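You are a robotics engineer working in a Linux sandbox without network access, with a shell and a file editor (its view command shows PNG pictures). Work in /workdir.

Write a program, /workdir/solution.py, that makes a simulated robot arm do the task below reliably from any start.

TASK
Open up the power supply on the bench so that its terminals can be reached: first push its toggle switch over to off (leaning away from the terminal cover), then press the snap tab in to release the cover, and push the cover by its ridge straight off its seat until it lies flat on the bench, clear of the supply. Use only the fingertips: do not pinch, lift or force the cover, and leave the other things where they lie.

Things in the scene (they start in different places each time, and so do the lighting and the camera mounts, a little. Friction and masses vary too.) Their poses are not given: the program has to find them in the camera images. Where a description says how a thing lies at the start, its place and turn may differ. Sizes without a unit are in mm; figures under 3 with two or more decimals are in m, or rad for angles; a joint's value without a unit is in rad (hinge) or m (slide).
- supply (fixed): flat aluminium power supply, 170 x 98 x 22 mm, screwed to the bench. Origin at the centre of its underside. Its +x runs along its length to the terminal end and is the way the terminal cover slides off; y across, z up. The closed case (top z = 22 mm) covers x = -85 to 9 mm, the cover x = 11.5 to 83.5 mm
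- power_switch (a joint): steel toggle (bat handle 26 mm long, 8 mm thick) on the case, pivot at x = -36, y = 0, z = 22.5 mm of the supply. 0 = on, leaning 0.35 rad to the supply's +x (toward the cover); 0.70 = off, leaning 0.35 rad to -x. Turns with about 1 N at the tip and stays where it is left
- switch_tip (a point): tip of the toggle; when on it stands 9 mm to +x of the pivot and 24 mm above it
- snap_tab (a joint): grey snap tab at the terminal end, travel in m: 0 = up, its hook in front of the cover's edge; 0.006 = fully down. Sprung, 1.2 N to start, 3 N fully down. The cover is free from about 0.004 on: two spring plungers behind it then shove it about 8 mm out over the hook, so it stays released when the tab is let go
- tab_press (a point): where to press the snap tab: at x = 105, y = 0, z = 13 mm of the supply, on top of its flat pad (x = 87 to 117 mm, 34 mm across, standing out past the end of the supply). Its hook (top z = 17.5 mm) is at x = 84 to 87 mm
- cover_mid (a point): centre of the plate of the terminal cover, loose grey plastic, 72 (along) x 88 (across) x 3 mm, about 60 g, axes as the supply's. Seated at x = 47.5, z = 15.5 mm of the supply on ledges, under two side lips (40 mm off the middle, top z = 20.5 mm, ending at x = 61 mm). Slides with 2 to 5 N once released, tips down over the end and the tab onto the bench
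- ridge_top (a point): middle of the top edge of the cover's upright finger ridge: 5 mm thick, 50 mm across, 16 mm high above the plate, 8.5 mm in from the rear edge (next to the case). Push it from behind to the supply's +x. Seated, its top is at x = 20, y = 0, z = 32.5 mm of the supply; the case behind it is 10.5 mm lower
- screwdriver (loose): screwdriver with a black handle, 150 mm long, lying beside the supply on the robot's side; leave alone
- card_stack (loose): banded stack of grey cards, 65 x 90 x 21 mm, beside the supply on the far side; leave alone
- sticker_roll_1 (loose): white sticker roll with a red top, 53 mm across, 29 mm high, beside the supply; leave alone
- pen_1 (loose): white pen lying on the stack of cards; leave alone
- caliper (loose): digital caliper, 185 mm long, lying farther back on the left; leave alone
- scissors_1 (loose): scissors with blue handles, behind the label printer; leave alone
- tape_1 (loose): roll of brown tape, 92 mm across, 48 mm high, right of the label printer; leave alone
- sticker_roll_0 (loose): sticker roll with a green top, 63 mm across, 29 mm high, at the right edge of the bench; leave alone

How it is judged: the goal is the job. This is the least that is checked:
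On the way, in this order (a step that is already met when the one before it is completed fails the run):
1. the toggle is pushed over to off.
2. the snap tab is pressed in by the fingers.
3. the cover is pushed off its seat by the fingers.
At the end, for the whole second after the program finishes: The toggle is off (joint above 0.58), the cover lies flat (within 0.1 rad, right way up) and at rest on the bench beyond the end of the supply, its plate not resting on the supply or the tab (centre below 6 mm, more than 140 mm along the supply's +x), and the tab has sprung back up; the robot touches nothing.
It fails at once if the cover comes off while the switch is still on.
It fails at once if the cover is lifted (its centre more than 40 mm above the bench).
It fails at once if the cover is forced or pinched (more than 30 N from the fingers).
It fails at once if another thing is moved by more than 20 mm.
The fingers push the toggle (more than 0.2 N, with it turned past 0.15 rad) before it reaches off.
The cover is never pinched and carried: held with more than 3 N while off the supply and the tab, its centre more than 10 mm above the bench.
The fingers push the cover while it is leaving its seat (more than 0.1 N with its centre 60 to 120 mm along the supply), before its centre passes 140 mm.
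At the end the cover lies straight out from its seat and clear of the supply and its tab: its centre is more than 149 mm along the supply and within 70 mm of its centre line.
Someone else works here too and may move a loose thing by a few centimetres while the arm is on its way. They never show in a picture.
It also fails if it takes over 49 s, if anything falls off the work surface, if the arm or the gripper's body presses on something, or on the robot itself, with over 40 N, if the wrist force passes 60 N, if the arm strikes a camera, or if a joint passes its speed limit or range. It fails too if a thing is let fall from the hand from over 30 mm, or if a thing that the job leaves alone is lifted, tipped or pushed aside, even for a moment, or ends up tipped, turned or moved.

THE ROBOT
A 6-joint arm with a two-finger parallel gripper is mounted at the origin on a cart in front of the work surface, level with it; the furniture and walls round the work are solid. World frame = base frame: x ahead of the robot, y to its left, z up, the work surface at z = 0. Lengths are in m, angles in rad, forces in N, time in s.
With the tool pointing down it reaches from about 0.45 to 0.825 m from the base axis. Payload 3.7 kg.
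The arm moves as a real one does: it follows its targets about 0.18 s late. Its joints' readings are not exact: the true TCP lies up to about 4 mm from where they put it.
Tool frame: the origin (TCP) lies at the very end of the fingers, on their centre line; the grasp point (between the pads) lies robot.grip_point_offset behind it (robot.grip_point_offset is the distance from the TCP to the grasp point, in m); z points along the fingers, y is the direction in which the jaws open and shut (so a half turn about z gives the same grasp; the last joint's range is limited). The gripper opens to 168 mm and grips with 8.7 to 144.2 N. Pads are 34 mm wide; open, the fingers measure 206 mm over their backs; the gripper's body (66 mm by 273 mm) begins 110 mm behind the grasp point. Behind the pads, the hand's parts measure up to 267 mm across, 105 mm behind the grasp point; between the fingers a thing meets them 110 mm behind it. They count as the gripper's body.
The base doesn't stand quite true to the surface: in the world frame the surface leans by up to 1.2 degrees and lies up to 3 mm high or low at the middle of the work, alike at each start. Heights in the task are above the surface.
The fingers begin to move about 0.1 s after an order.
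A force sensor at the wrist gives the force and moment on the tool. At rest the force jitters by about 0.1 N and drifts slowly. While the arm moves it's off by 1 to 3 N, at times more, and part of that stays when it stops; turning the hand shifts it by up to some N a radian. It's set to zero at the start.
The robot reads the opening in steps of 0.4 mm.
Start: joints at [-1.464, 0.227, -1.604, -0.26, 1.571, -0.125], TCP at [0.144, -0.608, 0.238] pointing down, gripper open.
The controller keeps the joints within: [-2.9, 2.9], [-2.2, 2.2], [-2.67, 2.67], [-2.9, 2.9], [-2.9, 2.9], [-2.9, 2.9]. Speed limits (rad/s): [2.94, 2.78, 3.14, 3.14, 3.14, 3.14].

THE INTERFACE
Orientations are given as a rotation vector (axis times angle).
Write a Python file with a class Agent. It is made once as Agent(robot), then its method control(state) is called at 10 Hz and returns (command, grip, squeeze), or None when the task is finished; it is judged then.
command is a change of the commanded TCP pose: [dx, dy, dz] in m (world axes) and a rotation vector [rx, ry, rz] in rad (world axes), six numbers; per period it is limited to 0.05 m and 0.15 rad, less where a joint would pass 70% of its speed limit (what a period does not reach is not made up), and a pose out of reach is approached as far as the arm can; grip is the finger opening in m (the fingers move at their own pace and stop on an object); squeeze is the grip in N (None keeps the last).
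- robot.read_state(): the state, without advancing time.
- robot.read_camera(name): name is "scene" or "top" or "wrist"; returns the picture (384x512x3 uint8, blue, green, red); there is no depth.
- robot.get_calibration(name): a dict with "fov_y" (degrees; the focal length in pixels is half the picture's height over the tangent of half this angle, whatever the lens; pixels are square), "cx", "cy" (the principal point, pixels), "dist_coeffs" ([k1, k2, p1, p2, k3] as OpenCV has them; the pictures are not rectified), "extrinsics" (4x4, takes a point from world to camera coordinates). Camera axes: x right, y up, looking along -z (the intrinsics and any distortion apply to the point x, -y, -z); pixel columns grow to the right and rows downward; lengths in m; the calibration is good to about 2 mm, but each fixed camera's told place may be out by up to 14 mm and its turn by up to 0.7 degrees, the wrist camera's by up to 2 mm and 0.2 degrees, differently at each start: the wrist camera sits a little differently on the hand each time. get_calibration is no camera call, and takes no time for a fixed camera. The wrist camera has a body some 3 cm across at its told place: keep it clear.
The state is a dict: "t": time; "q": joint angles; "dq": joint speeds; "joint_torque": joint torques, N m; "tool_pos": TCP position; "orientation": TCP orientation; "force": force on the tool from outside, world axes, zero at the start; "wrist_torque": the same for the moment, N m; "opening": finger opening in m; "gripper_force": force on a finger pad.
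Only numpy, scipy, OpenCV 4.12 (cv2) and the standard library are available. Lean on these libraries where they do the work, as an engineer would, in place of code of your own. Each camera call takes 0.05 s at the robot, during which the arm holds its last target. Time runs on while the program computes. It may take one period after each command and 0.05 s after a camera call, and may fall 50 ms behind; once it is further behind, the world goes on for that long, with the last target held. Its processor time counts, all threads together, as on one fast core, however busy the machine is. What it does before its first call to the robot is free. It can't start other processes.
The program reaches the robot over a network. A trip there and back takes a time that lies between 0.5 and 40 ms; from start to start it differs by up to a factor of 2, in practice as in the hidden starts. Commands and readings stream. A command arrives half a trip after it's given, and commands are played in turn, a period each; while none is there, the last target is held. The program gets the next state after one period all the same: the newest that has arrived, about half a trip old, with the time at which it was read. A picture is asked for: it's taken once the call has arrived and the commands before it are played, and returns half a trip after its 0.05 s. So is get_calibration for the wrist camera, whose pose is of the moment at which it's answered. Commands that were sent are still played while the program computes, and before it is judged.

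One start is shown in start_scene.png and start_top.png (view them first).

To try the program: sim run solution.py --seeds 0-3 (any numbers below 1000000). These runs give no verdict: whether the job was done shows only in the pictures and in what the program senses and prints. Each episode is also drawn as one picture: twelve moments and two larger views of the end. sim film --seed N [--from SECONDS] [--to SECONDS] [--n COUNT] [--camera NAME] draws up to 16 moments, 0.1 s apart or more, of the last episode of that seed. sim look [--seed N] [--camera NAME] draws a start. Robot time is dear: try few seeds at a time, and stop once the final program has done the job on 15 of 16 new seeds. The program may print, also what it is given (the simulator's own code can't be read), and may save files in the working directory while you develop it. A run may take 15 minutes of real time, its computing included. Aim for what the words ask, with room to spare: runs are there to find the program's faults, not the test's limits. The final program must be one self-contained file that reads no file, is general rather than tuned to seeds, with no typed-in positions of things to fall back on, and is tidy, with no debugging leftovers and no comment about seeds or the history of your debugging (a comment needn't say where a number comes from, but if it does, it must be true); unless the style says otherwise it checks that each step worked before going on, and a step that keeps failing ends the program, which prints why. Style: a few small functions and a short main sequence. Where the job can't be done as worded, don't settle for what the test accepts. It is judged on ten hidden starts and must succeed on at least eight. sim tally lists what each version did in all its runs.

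View /workdir/start_scene.png

View /workdir/start_top.png

```bash
cd /workdir; ls -la; sim --help; sim run --help; nproc; python3 -c "import cv2,scipy;print(cv2.__version__)"
```

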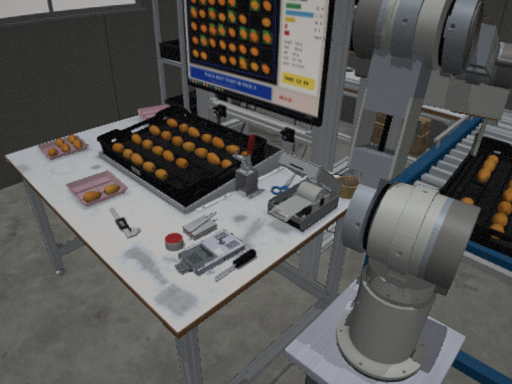

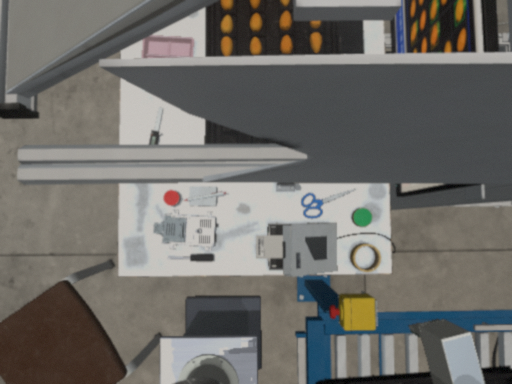

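```text
total 608
drwxr-xr-x  3 agent agent   4096 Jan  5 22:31 .
drwxr-xr-x 23 root  root    4096 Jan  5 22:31 ..
drwxr-xr-x  2 agent agent   4096 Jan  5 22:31 pics
-rw-r--r--  1 agent agent 343142 Jan  1  1970 start_scene.png
-rw-r--r--  1 agent agent 262196 Jan  1  1970 start_top.png
usage: sim [-h] {run,look,film,tally} ...

positional arguments:
  {run,look,film,tally}

options:
  -h, --help            show this help message and exit
usage: sim run [-h] [--seeds SEEDS] [--film] program

positional arguments:
  program

options:
  -h, --help     show this help message and exit
  --seeds SEEDS
  --film
4
4.12.0
```

```bash
cd /workdir; cat > probe.py <<'E'
import numpy as np, cv2, pickle, os, time
np.set_printoptions(precision=4,suppress=True)
class Agent:
    def __init__(s,r):
        s.r=r
    def control(s,st):
        r=s.r
        d={}
        n=len([f for f in os.listdir('d') if f.startswith('p')])
        if n==0: print(st, r.grip_point_offset, [a for a in dir(r) if a[0]!='_'])
        for c in('scene','top','wrist'):
            d[c]=(r.read_camera(c),r.get_calibration(c))
            if n<2: print(c,d[c][1],np.linalg.inv(d[c][1]['extrinsics']))
        d['st']=st
        pickle.dump(d,open(f'd/p{n}_{time.time()}.pkl','wb'))
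        return None
E
mkdir -p d; sim run probe.py --seeds 0-7; ls d pics; sim look --help; sim film --help
```

```text
seed 0: ran (1.46 s)
  peaks (forces smoothed over 0.04 s; joint_speed as a share of its limit): {'wrist_N': 0.02, 'joint_speed': 0.0}
  printed:
    {'t': 0.0, 'q': array([-1.4641,  0.2272, -1.605 , -0.2595,  1.5708, -0.1251]), 'dq': array([ 0.0007, -0.0005, -0.0014, -0.0001, -0.001 ,  0.0001]), 'joint_torque': array([ -0.2687, -44.2797,  33.7837,  -8.8628,  -0.0254,   0.0112]), 'tool_pos': array([ 0.1435, -0.6078,  0.2376]), 'orientation': array([-2.4624,  1.9488,  0.002 ]), 'force': array([0., 0., 0.]), 'wrist_torque': array([-0.0001, -0.0008,  0.0005]), 'gripper_force': 0.0, 'opening': 0.167926} 0.0115 ['IKError', 'get_calibration', 'grip_point_offset', 'read_camera', 'read_state']
    scene {'fov_y': 54.2508860367942, 'cx': 252.0154076406023, 'cy': 191.36411076114467, 'dist_coeffs': array([-0.101,  0.   ,  0.   ,  0.   ,  0.   ]), 'extrinsics': array([[-0.7232, -0.6898, -0.0345,  0.2832],
           [ 0.3522, -0.4114,  0.8407, -0.3274],
           [-0.594 ,  0.5958,  0.5405, -0.811 ],
           [ 0.    ,  0.    ,  0.    ,  1.    ]])} [[-0.7232  0.3522 -0.594  -0.1617]
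     [-0.6898 -0.4114  0.5958  0.5439]
     [-0.0345  0.8407  0.5405  0.7234]
     [ 0.      0.      0.      1.    ]]
    top {'fov_y': 49.318683139035045, 'cx': 256.5529373263916, 'cy': 192.99718712692103, 'dist_coeffs': array([-0.0231,  0.    ,  0.    ,  0.    ,  0.    ]), 'extrinsics': array([[-0.003 , -0.9999, -0.0128, -0.1543],
           [ 0.9985, -0.0037,  0.054 , -0.6183],
           [-0.054 , -0.0126,  0.9985, -1.349 ],
           [ 0.    ,  0.    ,  0.    ,  1.    ]])} [[-0.003   0.9985 -0.054   0.544 ]
     [-0.9999 -0.0037 -0.0126 -0.1735]
     [-0.0128  0.054   0.9985  1.3783]
     [ 0.      0.      0.      1.    ]]
    wrist {'fov_y': 49.23266840245151, 'cx': 252.48247983376416, 'cy': 185.7010821601741, 'dist_coeffs': array([-0.0507,  0.    ,  0.    ,  0.    ,  0.    ]), 'extrinsics': array([[-0.9734, -0.2293,  0.0008, -0.0226],
           [ 0.2199, -0.9344, -0.2803, -0.5632],
           [ 0.0651, -0.2726,  0.9599, -0.6404],
           [ 0.    ,  0.    ,  0.    ,  1.    ]])} [[-0.9734  0.2199  0.0651  0.1435]
     [-0.2293 -0.9344 -0.2726 -0.706 ]
     [ 0.0008 -0.2803  0.9599  0.4569]
     [ 0.      0.      0.      1.    ]]
seed 1: ran (1.46 s)
  peaks (forces smoothed over 0.04 s; joint_speed as a share of its limit): {'wrist_N': 0.02, 'joint_speed': 0.0}
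  printed:
    {'t': 0.0, 'q': array([-1.4641,  0.2272, -1.605 , -0.2595,  1.5708, -0.1251]), 'dq': array([-0.0002,  0.0002, -0.0012,  0.0004,  0.0015,  0.0012]), 'joint_torque': array([ -0.2626, -44.3165,  33.7975,  -8.8586,   0.0056,   0.0262]), 'tool_pos': array([ 0.1435, -0.6078,  0.2376]), 'orientation': array([-2.4624,  1.9488,  0.002 ]), 'force': array([0., 0., 0.]), 'wrist_torque': array([0.0088, 0.0058, 0.0033]), 'gripper_force': 0.0, 'opening': 0.167926} 0.0115 ['IKError', 'get_calibration', 'grip_point_offset', 'read_camera', 'read_state']
    scene {'fov_y': 54.2508860367942, 'cx': 252.0154076406023, 'cy': 191.36411076114467, 'dist_coeffs': array([-0.101,  0.   ,  0.   ,  0.   ,  0.   ]), 'extrinsics': array([[-0.6924, -0.7212, -0.0188,  0.3224],
           [ 0.3761, -0.3831,  0.8436, -0.3366],
           [-0.6157,  0.5771,  0.5366, -0.7989],
           [ 0.    ,  0.    ,  0.    ,  1.    ]])} [[-0.6924  0.3761 -0.6157 -0.142 ]
     [-0.7212 -0.3831  0.5771  0.5646]
     [-0.0188  0.8436  0.5366  0.7187]
     [ 0.      0.      0.      1.    ]]
    top {'fov_y': 49.318683139035045, 'cx': 256.5529373263916, 'cy': 192.99718712692103, 'dist_coeffs': array([-0.0231,  0.    ,  0.    ,  0.    ,  0.    ]), 'extrinsics': array([[-0.019 , -0.9997, -0.0129, -0.1532],
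           [ 0.9994, -0.0194,  0.0299, -0.578 ],
           [-0.0302, -0.0124,  0.9995, -1.3528],
           [ 0.    ,  0.    ,  0.    ,  1.    ]])} [[-0.019   0.9994 -0.0302  0.5339]
     [-0.9997 -0.0194 -0.0124 -0.1811]
     [-0.0129  0.0299  0.9995  1.3674]
     [ 0.      0.      0.      1.    ]]
    wrist {'fov_y': 49.23266840245151, 'cx': 252.48247983376416, 'cy': 185.7010821601741, 'dist_coeffs': array([-0.0507,  0.    ,  0.    ,  0.    ,  0.    ]), 'extrinsics': array([[-0.9734, -0.2293,  0.0008, -0.0226],
           [ 0.2199, -0.9344, -0.2803, -0.5632],
           [ 0.0651, -0.2726,  0.9599, -0.6404],
           [ 0.    ,  0.    ,  0.    ,  1.    ]])} [[-0.9734  0.2199  0.0651  0.1435]
     [-0.2293 -0.9344 -0.2726 -0.706 ]
     [ 0.0008 -0.2803  0.9599  0.4569]
     [ 0.      0.      0.      1.    ]]
seed 2: ran (1.46 s)
  peaks (forces smoothed over 0.04 s; joint_speed as a share of its limit): {'wrist_N': 0.02, 'joint_speed': 0.0}
  printed:
    {'t': 0.0, 'q': array([-1.4641,  0.2272, -1.605 , -0.2595,  1.5708, -0.1251]), 'dq': array([-0.0003, -0.0006,  0.0007,  0.0009,  0.0009, -0.0008]), 'joint_torque': array([ -0.2686, -44.3412,  33.7826,  -8.8634,  -0.0229,  -0.0202]), 'tool_pos': array([ 0.1436, -0.6078,  0.2376]), 'orientation': array([-2.4624,  1.9488,  0.002 ]), 'force': array([0., 0., 0.]), 'wrist_torque': array([-0.0001,  0.0013,  0.001 ]), 'gripper_force': 0.0, 'opening': 0.167926} 0.0115 ['IKError', 'get_calibration', 'grip_point_offset', 'read_camera', 'read_state']
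    scene {'fov_y': 54.2508860367942, 'cx': 252.0154076406023, 'cy': 191.36411076114467, 'dist_coeffs': array([-0.101,  0.   ,  0.   ,  0.   ,  0.   ]), 'extrinsics': array([[-0.6999, -0.7142, -0.0137,  0.2845],
           [ 0.3796, -0.3882,  0.8398, -0.3305],
           [-0.6051,  0.5825,  0.5428, -0.8156],
           [ 0.    ,  0.    ,  0.    ,  1.    ]])} [[-0.6999  0.3796 -0.6051 -0.1689]
     [-0.7142 -0.3882  0.5825  0.55  ]
     [-0.0137  0.8398  0.5428  0.7241]
     [ 0.      0.      0.      1.    ]]
    top {'fov_y': 49.318683139035045, 'cx': 256.5529373263916, 'cy': 192.99718712692103, 'dist_coeffs': array([-0.0231,  0.    ,  0.    ,  0.    ,  0.    ]), 'extrinsics': array([[-0.0307, -0.9993, -0.0202, -0.1482],
           [ 0.998 , -0.0317,  0.0551, -0.6097],
           [-0.0557, -0.0185,  0.9983, -1.3768],
           [ 0.    ,  0.    ,  0.    ,  1.    ]])} [[-0.0307  0.998  -0.0557  0.5271]
     [-0.9993 -0.0317 -0.0185 -0.1929]
     [-0.0202  0.0551  0.9983  1.405 ]
     [ 0.      0.      0.      1.    ]]
    wrist {'fov_y': 49.23266840245151, 'cx': 252.48247983376416, 'cy': 185.7010821601741, 'dist_coeffs': array([-0.0507,  0.    ,  0.    ,  0.    ,  0.    ]), 'extrinsics': array([[-0.9734, -0.2293,  0.0008, -0.0226],
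           [ 0.2199, -0.9344, -0.2803, -0.5632],
           [ 0.0651, -0.2726,  0.9599, -0.6404],
           [ 0.    ,  0.    ,  0.    ,  1.    ]])} [[-0.9734  0.2199  0.0651  0.1435]
     [-0.2293 -0.9344 -0.2726 -0.706 ]
     [ 0.0008 -0.2803  0.9599  0.4569]
     [ 0.      0.      0.      1.    ]]
seed 3: ran (1.46 s)
  peaks (forces smoothed over 0.04 s; joint_speed as a share of its limit): {'wrist_N': 0.02, 'joint_speed': 0.0}
  printed:
    {'t': 0.0, 'q': array([-1.4641,  0.2272, -1.605 , -0.2595,  1.5708, -0.1251]), 'dq': array([-0.0005,  0.0006, -0.    ,  0.0012, -0.0002, -0.0005]), 'joint_torque': array([ -0.292 , -44.3827,  33.7762,  -8.8319,  -0.0097,  -0.004 ]), 'tool_pos': array([ 0.1436, -0.6078,  0.2376]), 'orientation': array([-2.4624,  1.9488,  0.002 ]), 'force': array([0., 0., 0.]), 'wrist_torque': array([-0.0069,  0.0011,  0.0053]), 'gripper_force': 0.0, 'opening': 0.167926} 0.0115 ['IKError', 'get_calibration', 'grip_point_offset', 'read_camera', 'read_state']
    scene {'fov_y': 54.2508860367942, 'cx': 252.0154076406023, 'cy': 191.36411076114467, 'dist_coeffs': array([-0.101,  0.   ,  0.   ,  0.   ,  0.   ]), 'extrinsics': array([[-0.6851, -0.7284,  0.01  ,  0.2957],
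           [ 0.3936, -0.3585,  0.8465, -0.3535],
           [-0.613 ,  0.5838,  0.5323, -0.8132],
           [ 0.    ,  0.    ,  0.    ,  1.    ]])} [[-0.6851  0.3936 -0.613  -0.1568]
     [-0.7284 -0.3585  0.5838  0.5634]
     [ 0.01    0.8465  0.5323  0.7292]
     [ 0.      0.      0.      1.    ]]
    top {'fov_y': 49.318683139035045, 'cx': 256.5529373263916, 'cy': 192.99718712692103, 'dist_coeffs': array([-0.0231,  0.    ,  0.    ,  0.    ,  0.    ]), 'extrinsics': array([[-0.0122, -0.9999, -0.0121, -0.1692],
           [ 0.9992, -0.0126,  0.0377, -0.5962],
           [-0.0379, -0.0117,  0.9992, -1.3789],
           [ 0.    ,  0.    ,  0.    ,  1.    ]])} [[-0.0122  0.9992 -0.0379  0.5415]
     [-0.9999 -0.0126 -0.0117 -0.1928]
     [-0.0121  0.0377  0.9992  1.3983]
     [ 0.      0.      0.      1.    ]]
    wrist {'fov_y': 49.23266840245151, 'cx': 252.48247983376416, 'cy': 185.7010821601741, 'dist_coeffs': array([-0.0507,  0.    ,  0.    ,  0.    ,  0.    ]), 'extrinsics': array([[-0.9734, -0.2293,  0.0008, -0.0226],
           [ 0.2199, -0.9344, -0.2803, -0.5632],
           [ 0.0651, -0.2726,  0.9599, -0.6404],
           [ 0.    ,  0.    ,  0.    ,  1.    ]])} [[-0.9734  0.2199  0.0651  0.1435]
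     [-0.2293 -0.9344 -0.2726 -0.706 ]
     [ 0.0008 -0.2803  0.9599  0.4569]
     [ 0.      0.      0.      1.    ]]
seed 4: ran (1.46 s)
  peaks (forces smoothed over 0.04 s; joint_speed as a share of its limit): {'wrist_N': 0.02, 'joint_speed': 0.0}
seed 5: ran (1.46 s)
  peaks (forces smoothed over 0.04 s; joint_speed as a share of its limit): {'wrist_N': 0.02, 'joint_speed': 0.0}
seed 6: ran (1.46 s)
  peaks (forces smoothed over 0.04 s; joint_speed as a share of its limit): {'wrist_N': 0.02, 'joint_speed': 0.0}
seed 7: ran (1.46 s)
  peaks (forces smoothed over 0.04 s; joint_speed as a share of its limit): {'wrist_N': 0.02, 'joint_speed': 0.0}
8 run
d:
p0_1799188326.198214.pkl
p0_1799188326.2444005.pkl
p0_1799188326.256888.pkl
p0_1799188326.2934012.pkl
p4_1799188330.5352757.pkl
p4_1799188330.6195502.pkl
p4_1799188330.647548.pkl
p4_1799188330.7752364.pkl

pics:
usage: sim look [-h] [--seed SEED] [--camera CAMERA]

options:
  -h, --help       show this help message and exit
  --seed SEED
  --camera CAMERA
usage: sim film [-h] [--seed SEED] [--from START] [--to STOP] [--n N]
                [--camera CAMERA]

options:
  -h, --help       show this help message and exit
  --seed SEED
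  --from START
  --to STOP
  --n N
  --camera CAMERA
```

```bash
cd /workdir; cat > v.py <<'E'
import numpy as np,cv2,pickle,glob
def proj(cal,P):
    E=cal['extrinsics'];c=P@E[:3,:3].T+E[:3,3]
    x=c[...,0]/-c[...,2];y=c[...,1]/c[...,2];f=192/np.tan(np.radians(cal['fov_y']/2))
    k=1+cal['dist_coeffs'][0]*(x*x+y*y)
    return np.stack([cal['cx']+f*x*k,cal['cy']+f*y*k],-1).astype(np.float32)
def ortho(im,cal,x0,x1,y0,y1,z,res):
    X,Y=np.meshgrid(np.arange(x1,x0,-res),np.arange(y1,y0,-res),indexing='ij')
    m=proj(cal,np.stack([X,Y,X*0+z],-1));return cv2.remap(im,m,None,cv2.INTER_CUBIC)
if __name__=='__main__':
  D=[pickle.load(open(f,'rb')) for f in sorted(glob.glob('d/p*'))]
  for c in('top','scene'):
    o=[ortho(*d[c],.3,.7,-.25,.3,.02,.0012) for d in D]
    cv2.imwrite(f'o_{c}.png',np.vstack([np.hstack(o[i:i+4]) for i in(0,4)]))
  cv2.imwrite('w.png',np.hstack([cv2.resize(D[0][c][0],None,fx=2,fy=2,interpolation=cv2.INTER_CUBIC) for c in('scene','wrist')]))
E
python3 v.py; ls pics .
```

View /workdir/o_top.png

View /workdir/w.png

```text
.:
d
o_scene.png
o_top.png
pics
probe.py
start_scene.png
start_top.png
v.py
w.png

pics:
```

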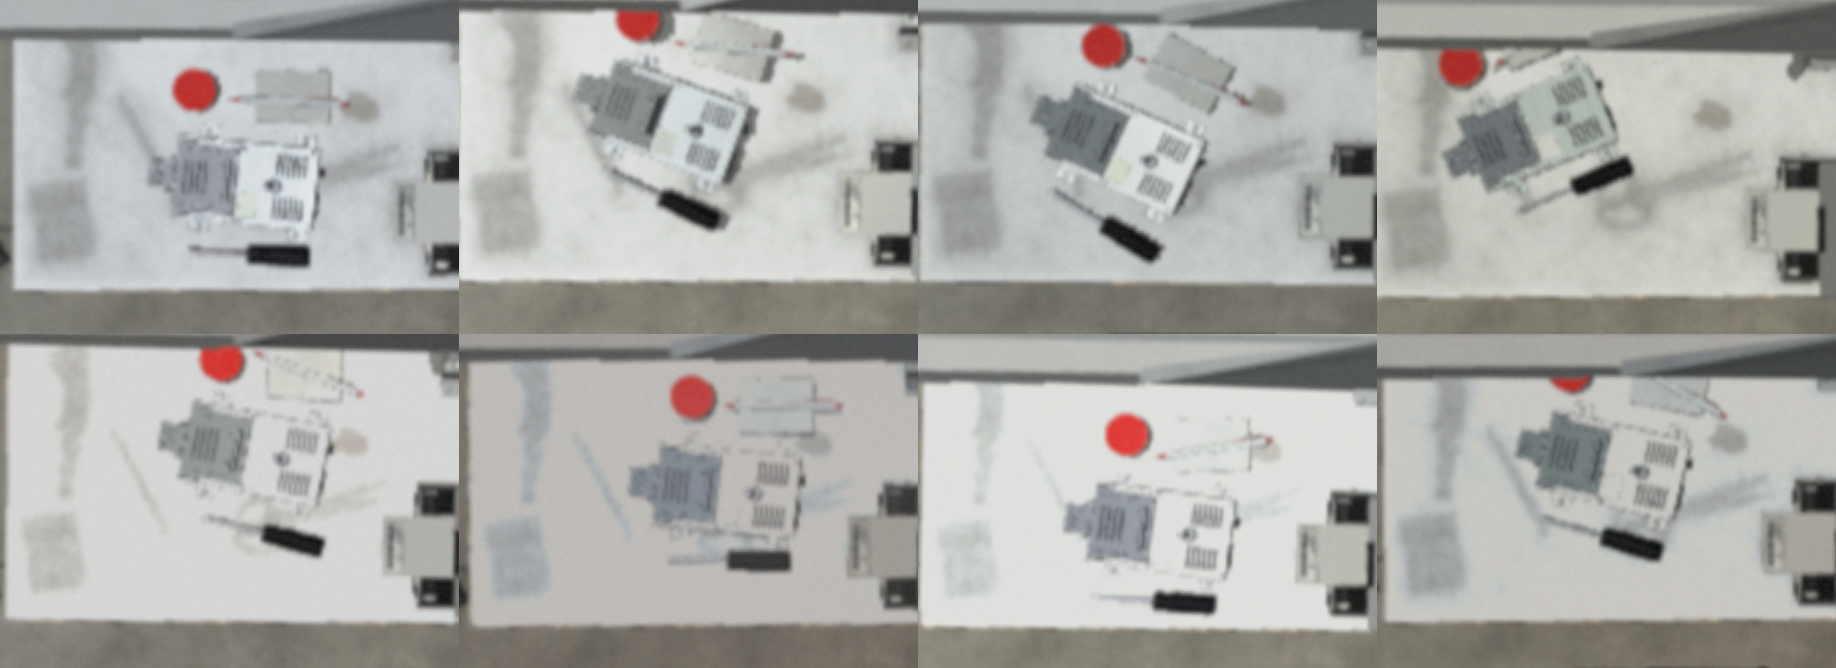

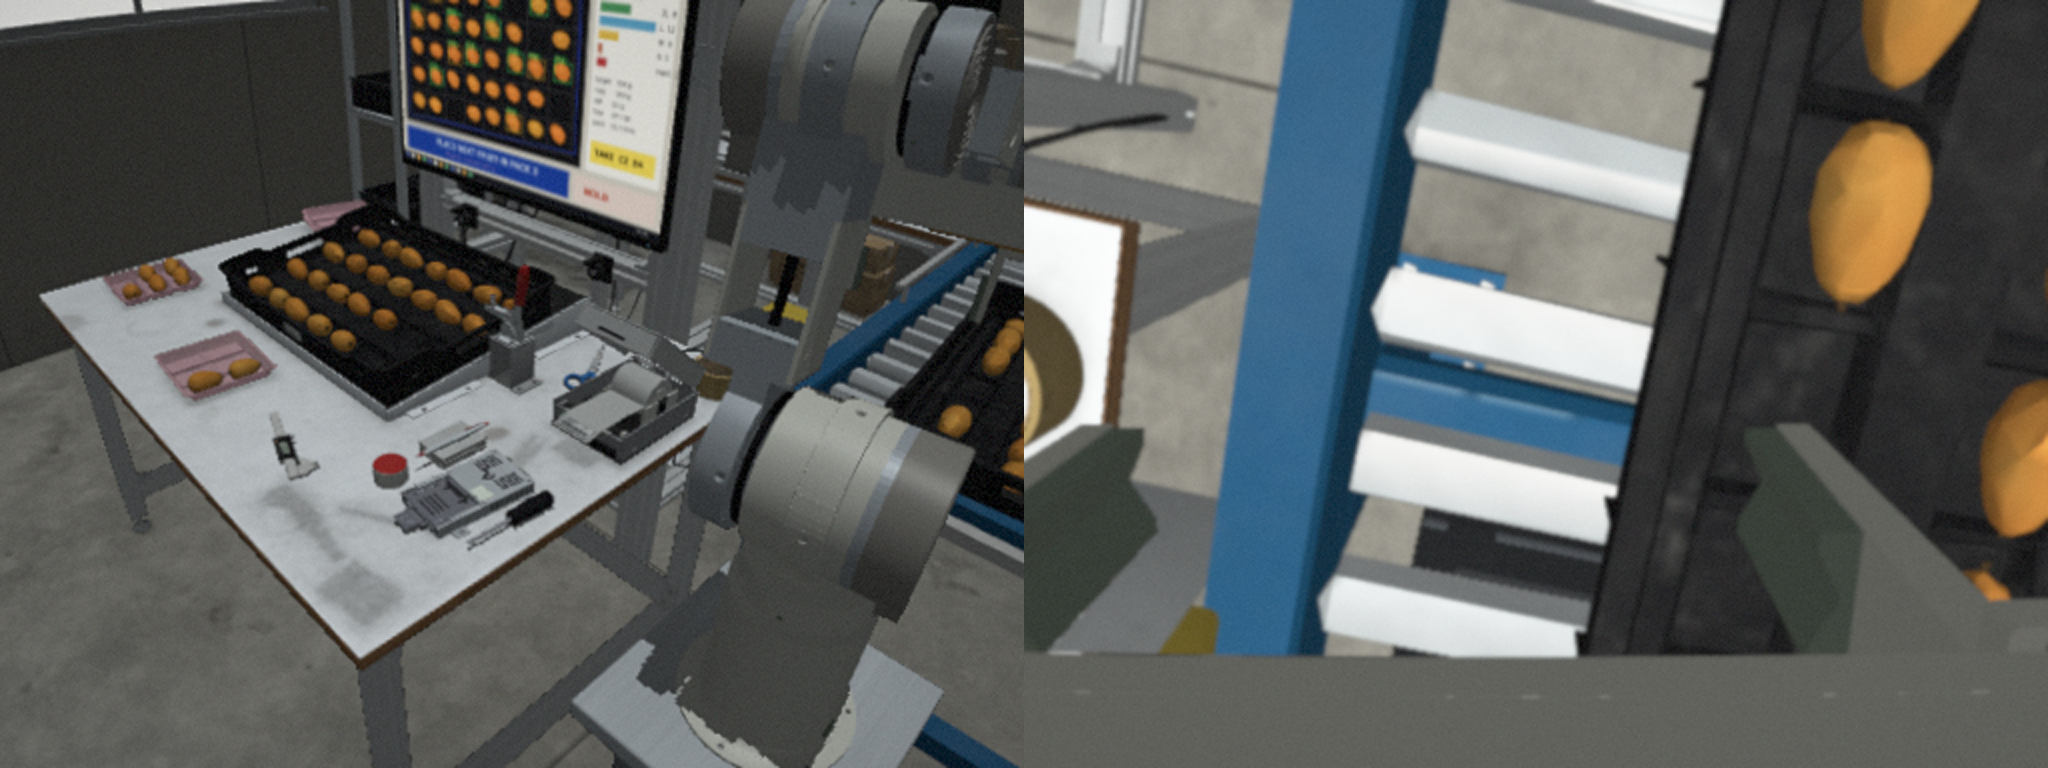

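```bash
cd /workdir; cat > probe2.py <<'E'
import numpy as np, cv2, pickle, os, time
from scipy.spatial.transform import Rotation as R
np.set_printoptions(precision=4,suppress=True)
def down(y): return R.from_euler('z',y)*R.from_euler('x',np.pi)
class Agent:
    def __init__(s,r):
        s.r=r; s.g=None; s.grip=.168
    def control(s,st):
        s.st=st
        if s.g is None:
            s.p=st['tool_pos'].copy(); s.R=R.from_rotvec(st['orientation']); s.g=s.main()
        return next(s.g,None)
    def cmd(s,p,Q):
        c=np.r_[p-s.p,(Q*s.R.inv()).as_rotvec()]; s.p=np.array(p);s.R=Q
        return c,s.grip,20
    def wait(s,n):
        for i in range(n): yield s.cmd(s.p,s.R)
    def mv(s,p,n):
        p0=s.p
        for u in np.linspace(0,1,n+1)[1:]:
            u=u*u*(3-2*u); yield s.cmd(p0+(np.array(p)-p0)*u,s.R)
    def snap(s):
        print(s.st['t'],s.p,s.st['tool_pos'],s.st['q'],s.st['force'],s.st['opening'])
        return {**{c:(s.r.read_camera(c),s.r.get_calibration(c)) for c in('wrist','scene','top')},'st':s.st}
    def main(s):
        D=[s.snap()]
        a0=np.arctan2(s.p[1],s.p[0]);r0=np.hypot(*s.p[:2]);z0=s.p[2];x=s.R.apply([1,0,0]);y0=np.arctan2(x[1],x[0])
        for u in np.linspace(0,1,31)[1:]:
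            u=u*u*(3-2*u);a=a0*(1-u)+.06*u;r=r0+(.5-r0)*min(1,2*u)
            yield s.cmd(np.array([r*np.cos(a),r*np.sin(a),z0]),down(y0*(1-u)))
        yield from s.wait(6);D.append(s.snap())
        yield from s.mv([.49,.03,.09],12)
        yield from s.wait(6);D.append(s.snap())
        s.grip=0
        for i in range(25):
            yield from s.wait(1);print(s.st['opening'],end=' ')
        D.append(s.snap())
        pickle.dump(D,open(f'd/w{time.time()}.pkl','wb'))
E
sim run probe2.py --seeds 0-3; cat > v2.py <<'E'
from v import *
D=[pickle.load(open(f,'rb')) for f in sorted(glob.glob('d/w*'))]
o=[cv2.resize(d[i]['wrist'][0],None,fx=2,fy=2,interpolation=cv2.INTER_CUBIC) for d,i in zip(D,(2,2,2,3))]
cv2.imwrite('w.png',np.vstack([np.hstack(o[:2]),np.hstack(o[2:])]))
E
python3 v2.py; ls pics
```

View /workdir/w.png

```text
seed 0: ran (9.83 s)
  peaks (forces smoothed over 0.04 s; joint_speed as a share of its limit): {'wrist_N': 1.28, 'joint_speed': 0.23}
  printed:
    0.0 [ 0.1435 -0.6078  0.2376] [ 0.1435 -0.6078  0.2376] [-1.4641  0.2272 -1.605  -0.2595  1.5708 -0.1251] [0. 0. 0.] 0.167926
    3.7583 [0.4991 0.03   0.2376] [0.4989 0.0292 0.2382] [-0.0982 -0.1507 -1.9986 -0.2784  1.5708 -0.0976] [-3.0626 -1.2704 -0.3408] 0.167926
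    5.7167 [0.49 0.03 0.09] [0.4903 0.0295 0.0915] [-0.0993  0.0958 -2.2963 -0.8243  1.5708 -0.0992] [-2.624  -1.5804 -0.2456] 0.167926
    0.167926 0.15820199999999998 0.143616 0.127908 0.1122 0.096866 0.081158 0.06545 0.050116 0.034408 0.018699999999999998 0.004114 0.000374 0.000374 0.000374 0.000374 0.000374 0.000374 0.000374 0.000374 0.000374 0.000374 0.000374 0.000374 0.000374 8.375 [0.49 0.03 0.09] [0.49   0.0295 0.0909] [-0.0994  0.0969 -2.2965 -0.8244  1.5707 -0.0994] [-2.4773 -1.1243 -0.5225] 0.000374
seed 1: ran (9.83 s)
  peaks (forces smoothed over 0.04 s; joint_speed as a share of its limit): {'wrist_N': 1.28, 'joint_speed': 0.23}
  printed:
    0.0 [ 0.1435 -0.6078  0.2376] [ 0.1435 -0.6078  0.2376] [-1.4641  0.2272 -1.605  -0.2595  1.5708 -0.1251] [0. 0. 0.] 0.167926
    3.7583 [0.4991 0.03   0.2376] [0.4989 0.0292 0.2382] [-0.0982 -0.1507 -1.9986 -0.2784  1.5708 -0.0976] [ 0.7282  2.385  -0.6127] 0.167926
    5.7167 [0.49 0.03 0.09] [0.4903 0.0295 0.0915] [-0.0993  0.0958 -2.2964 -0.8243  1.5708 -0.0993] [0.2257 2.0741 0.0222] 0.167926
    0.167926 0.15820199999999998 0.143616 0.127908 0.1122 0.096866 0.081158 0.06545 0.050116 0.034408 0.018699999999999998 0.004114 0.000374 0.000374 0.000374 0.000374 0.000374 0.000374 0.000374 0.000374 0.000374 0.000374 0.000374 0.000374 0.000374 8.375 [0.49 0.03 0.09] [0.49   0.0295 0.0909] [-0.0994  0.0968 -2.2965 -0.8244  1.5707 -0.0994] [0.1107 2.1198 0.3166] 0.000374
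seed 2: ran (9.85 s)
  peaks (forces smoothed over 0.04 s; joint_speed as a share of its limit): {'wrist_N': 1.27, 'joint_speed': 0.23}
  printed:
    0.0 [ 0.1436 -0.6078  0.2376] [ 0.1436 -0.6078  0.2376] [-1.4641  0.2272 -1.605  -0.2595  1.5708 -0.1251] [0. 0. 0.] 0.167926
    3.7583 [0.4991 0.03   0.2376] [0.4989 0.0292 0.2382] [-0.0982 -0.1507 -1.9986 -0.2784  1.5708 -0.0976] [-0.123   0.2959  0.3042] 0.167926
    5.725 [0.49 0.03 0.09] [0.4903 0.0295 0.0915] [-0.0993  0.0958 -2.2964 -0.8243  1.5708 -0.0993] [-0.0937  0.4487  0.4774] 0.167926
    0.167926 0.15820199999999998 0.143616 0.127908 0.1122 0.096866 0.081158 0.06545 0.050116 0.034408 0.018699999999999998 0.004114 0.000374 0.000374 0.000374 0.000374 0.000374 0.000374 0.000374 0.000374 0.000374 0.000374 0.000374 0.000374 0.000374 8.3833 [0.49 0.03 0.09] [0.49   0.0295 0.0909] [-0.0994  0.0968 -2.2965 -0.8244  1.5707 -0.0994] [-0.4984  0.3806  0.4783] 0.000374
seed 3: ran (9.83 s)
  peaks (forces smoothed over 0.04 s; joint_speed as a share of its limit): {'wrist_N': 1.28, 'joint_speed': 0.23}
  printed:
    0.0 [ 0.1436 -0.6078  0.2376] [ 0.1436 -0.6078  0.2376] [-1.4641  0.2272 -1.605  -0.2595  1.5708 -0.1251] [0. 0. 0.] 0.167926
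    3.7583 [0.4991 0.03   0.2376] [0.4989 0.0292 0.2382] [-0.0982 -0.1507 -1.9987 -0.2784  1.5708 -0.0976] [-0.9398 -0.2226 -0.5441] 0.167926
    5.7167 [0.49 0.03 0.09] [0.4903 0.0295 0.0915] [-0.0993  0.0958 -2.2964 -0.8243  1.5708 -0.0993] [-0.4205  0.0228 -0.0525] 0.167926
    0.167926 0.15820199999999998 0.143616 0.127908 0.1122 0.096866 0.081158 0.06545 0.050116 0.034408 0.018699999999999998 0.004114 0.000374 0.000374 0.000374 0.000374 0.000374 0.000374 0.000374 0.000374 0.000374 0.000374 0.000374 0.000374 0.000374 8.375 [0.49 0.03 0.09] [0.49   0.0295 0.0909] [-0.0994  0.0968 -2.2966 -0.8244  1.5707 -0.0994] [-0.4344 -0.0004 -0.3982] 0.000374
seed 0 drawn, picture: /workdir/pics/film_12_0.png
seed 1 drawn, picture: /workdir/pics/film_12_1.png
seed 2 drawn, picture: /workdir/pics/film_12_2.png
seed 3 drawn, picture: /workdir/pics/film_12_3.png
4 run
film_12_0.png
film_12_1.png
film_12_2.png
film_12_3.png
```

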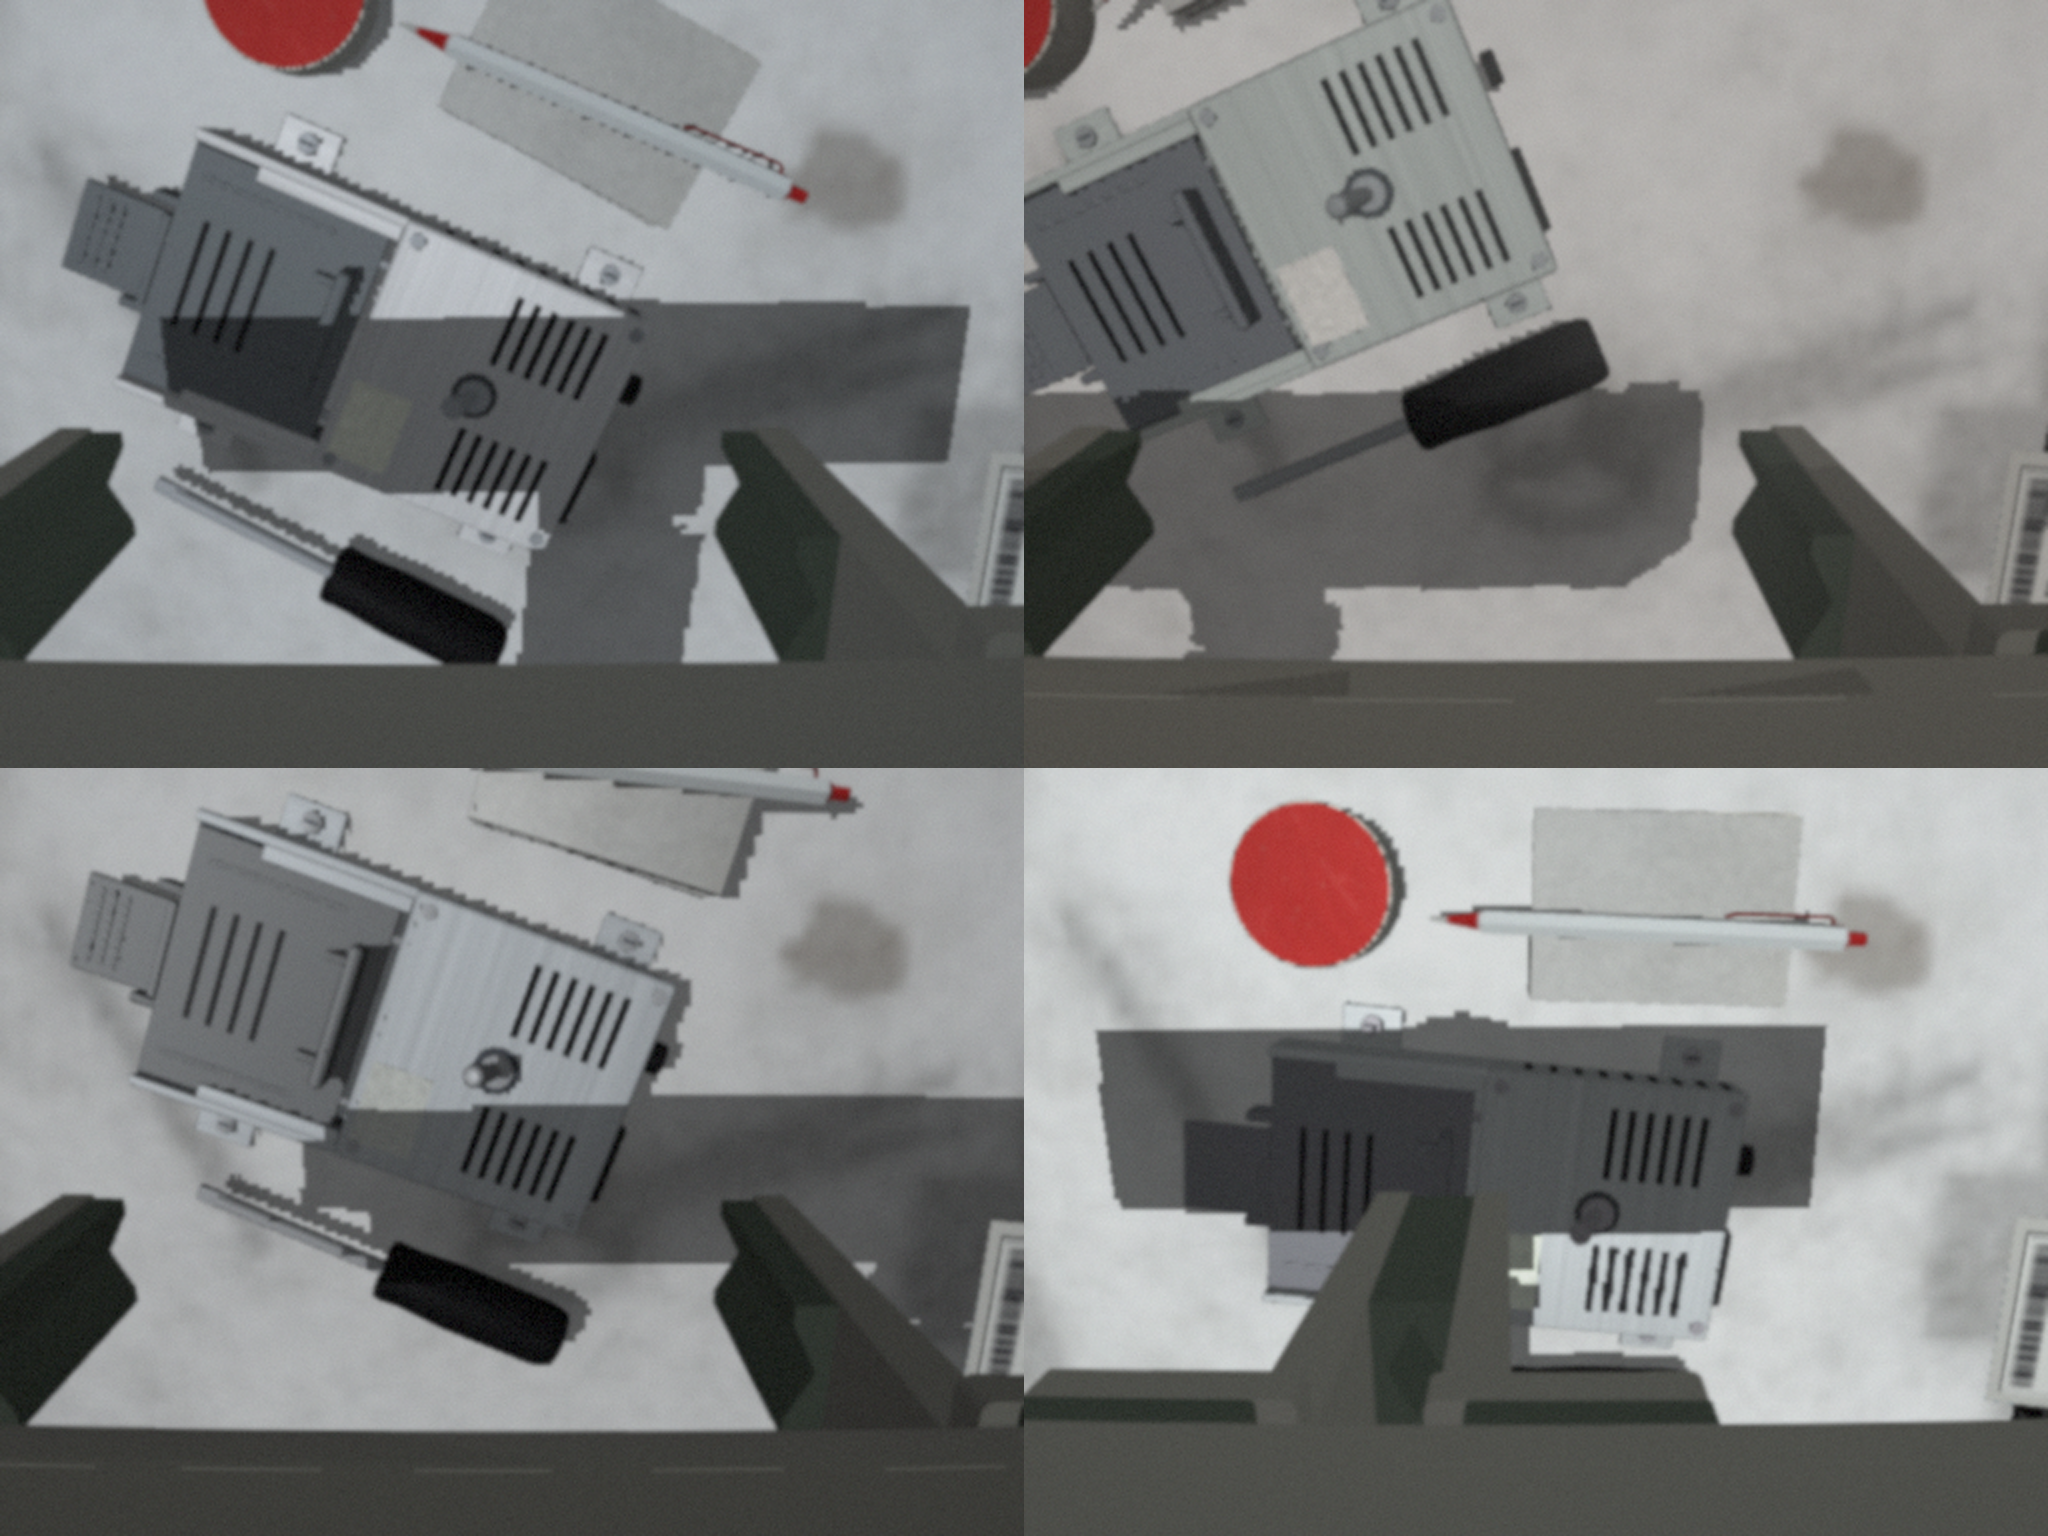

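View /workdir/pics/film_12_0.png

```bash
cd /workdir; cat > v3.py <<'E'
from v import *
from scipy.spatial.transform import Rotation as R
np.set_printoptions(precision=4,suppress=True)
D=[pickle.load(open(f,'rb')) for f in sorted(glob.glob('d/w*'))]
for d in D:
  for s in d[1:]:
    T=np.eye(4);T[:3,:3]=R.from_rotvec(s['st']['orientation']).as_matrix();T[:3,3]=s['st']['tool_pos']
    C=np.linalg.inv(s['wrist'][1]['extrinsics']@T);print(C[:3,3],R.from_matrix(C[:3,:3]).as_rotvec())
g=lambda im:(255*(im/255.)**.55).astype(np.uint8)
o=[cv2.resize(g(d[3]['wrist'][0][195:335,130:290]),None,fx=3.2,fy=3.2,interpolation=cv2.INTER_CUBIC) for d in D]
o2=[cv2.resize(g(D[0][k][c][0][a:a+140,b:b+160]),None,fx=6.4,fy=6.4,interpolation=cv2.INTER_CUBIC) for k,c,a,b in((3,'scene',140,130),(2,'wrist',195,345))]
cv2.imwrite('w.png',np.vstack([np.hstack(o),np.hstack(o2)]))
E
python3 v3.py
```

View /workdir/w.png

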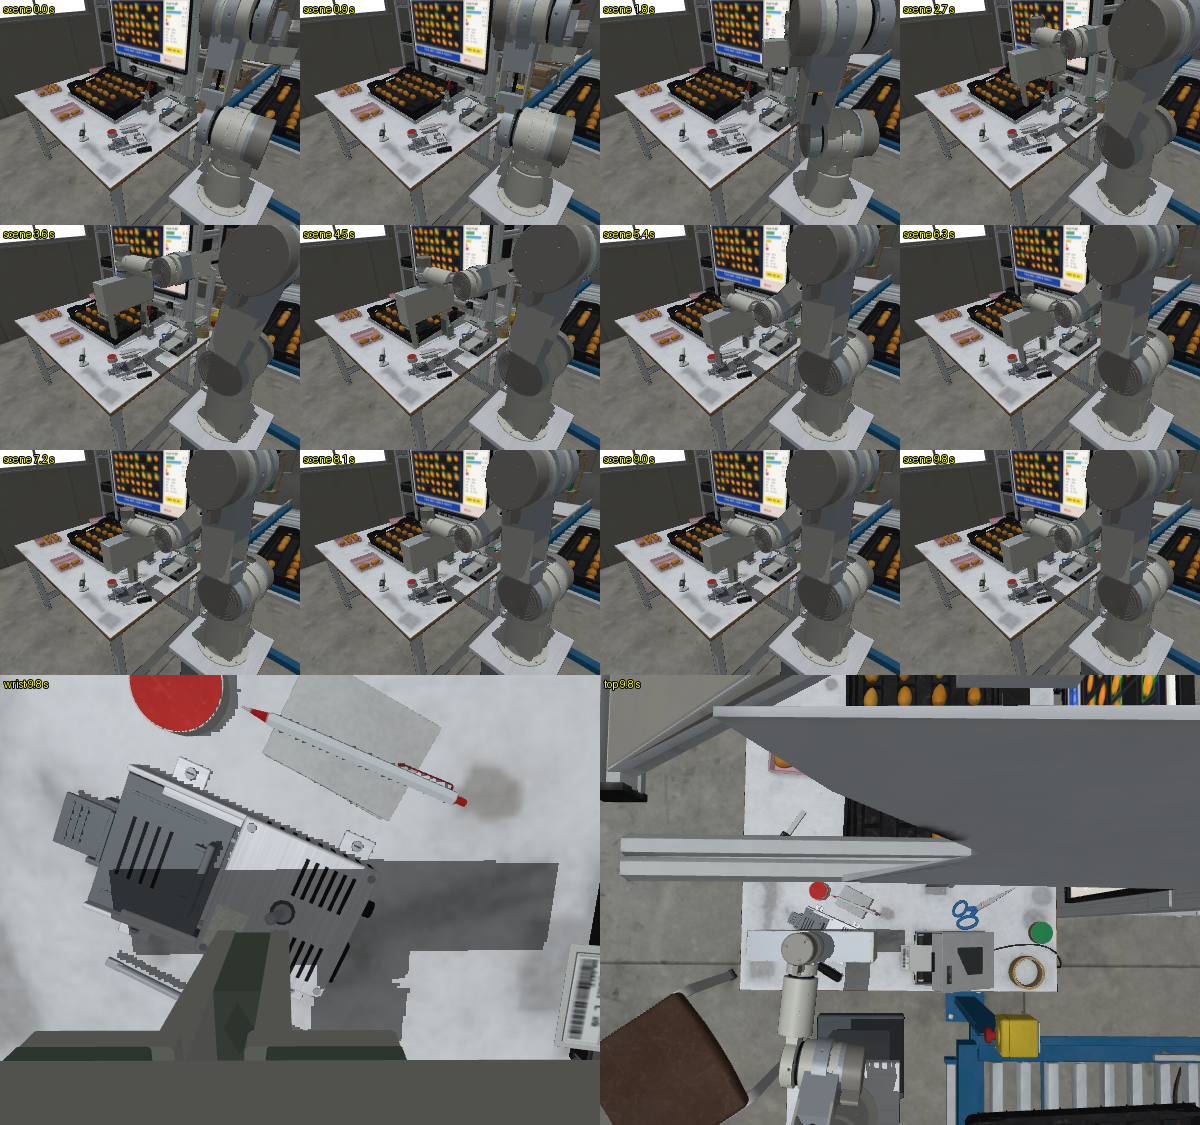

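```text
[ 0.0952  0.0225 -0.2195] [2.0693 2.0701 0.293 ]
[ 0.0951  0.0226 -0.2193] [2.069  2.0701 0.2933]
[ 0.0952  0.0226 -0.2195] [2.0691 2.0703 0.293 ]
[ 0.0952  0.0224 -0.2195] [2.0693 2.0701 0.2929]
[ 0.0951  0.0226 -0.2193] [2.0689 2.0701 0.2934]
[ 0.0952  0.0226 -0.2195] [2.0691 2.0703 0.293 ]
[ 0.0952  0.0224 -0.2195] [2.0693 2.0701 0.293 ]
[ 0.0951  0.0226 -0.2193] [2.069  2.0701 0.2933]
[ 0.0952  0.0226 -0.2195] [2.0691 2.0703 0.293 ]
[ 0.0952  0.0225 -0.2195] [2.0693 2.0701 0.293 ]
[ 0.0951  0.0226 -0.2193] [2.069  2.0701 0.2933]
[ 0.0952  0.0226 -0.2195] [2.0691 2.0703 0.293 ]
```

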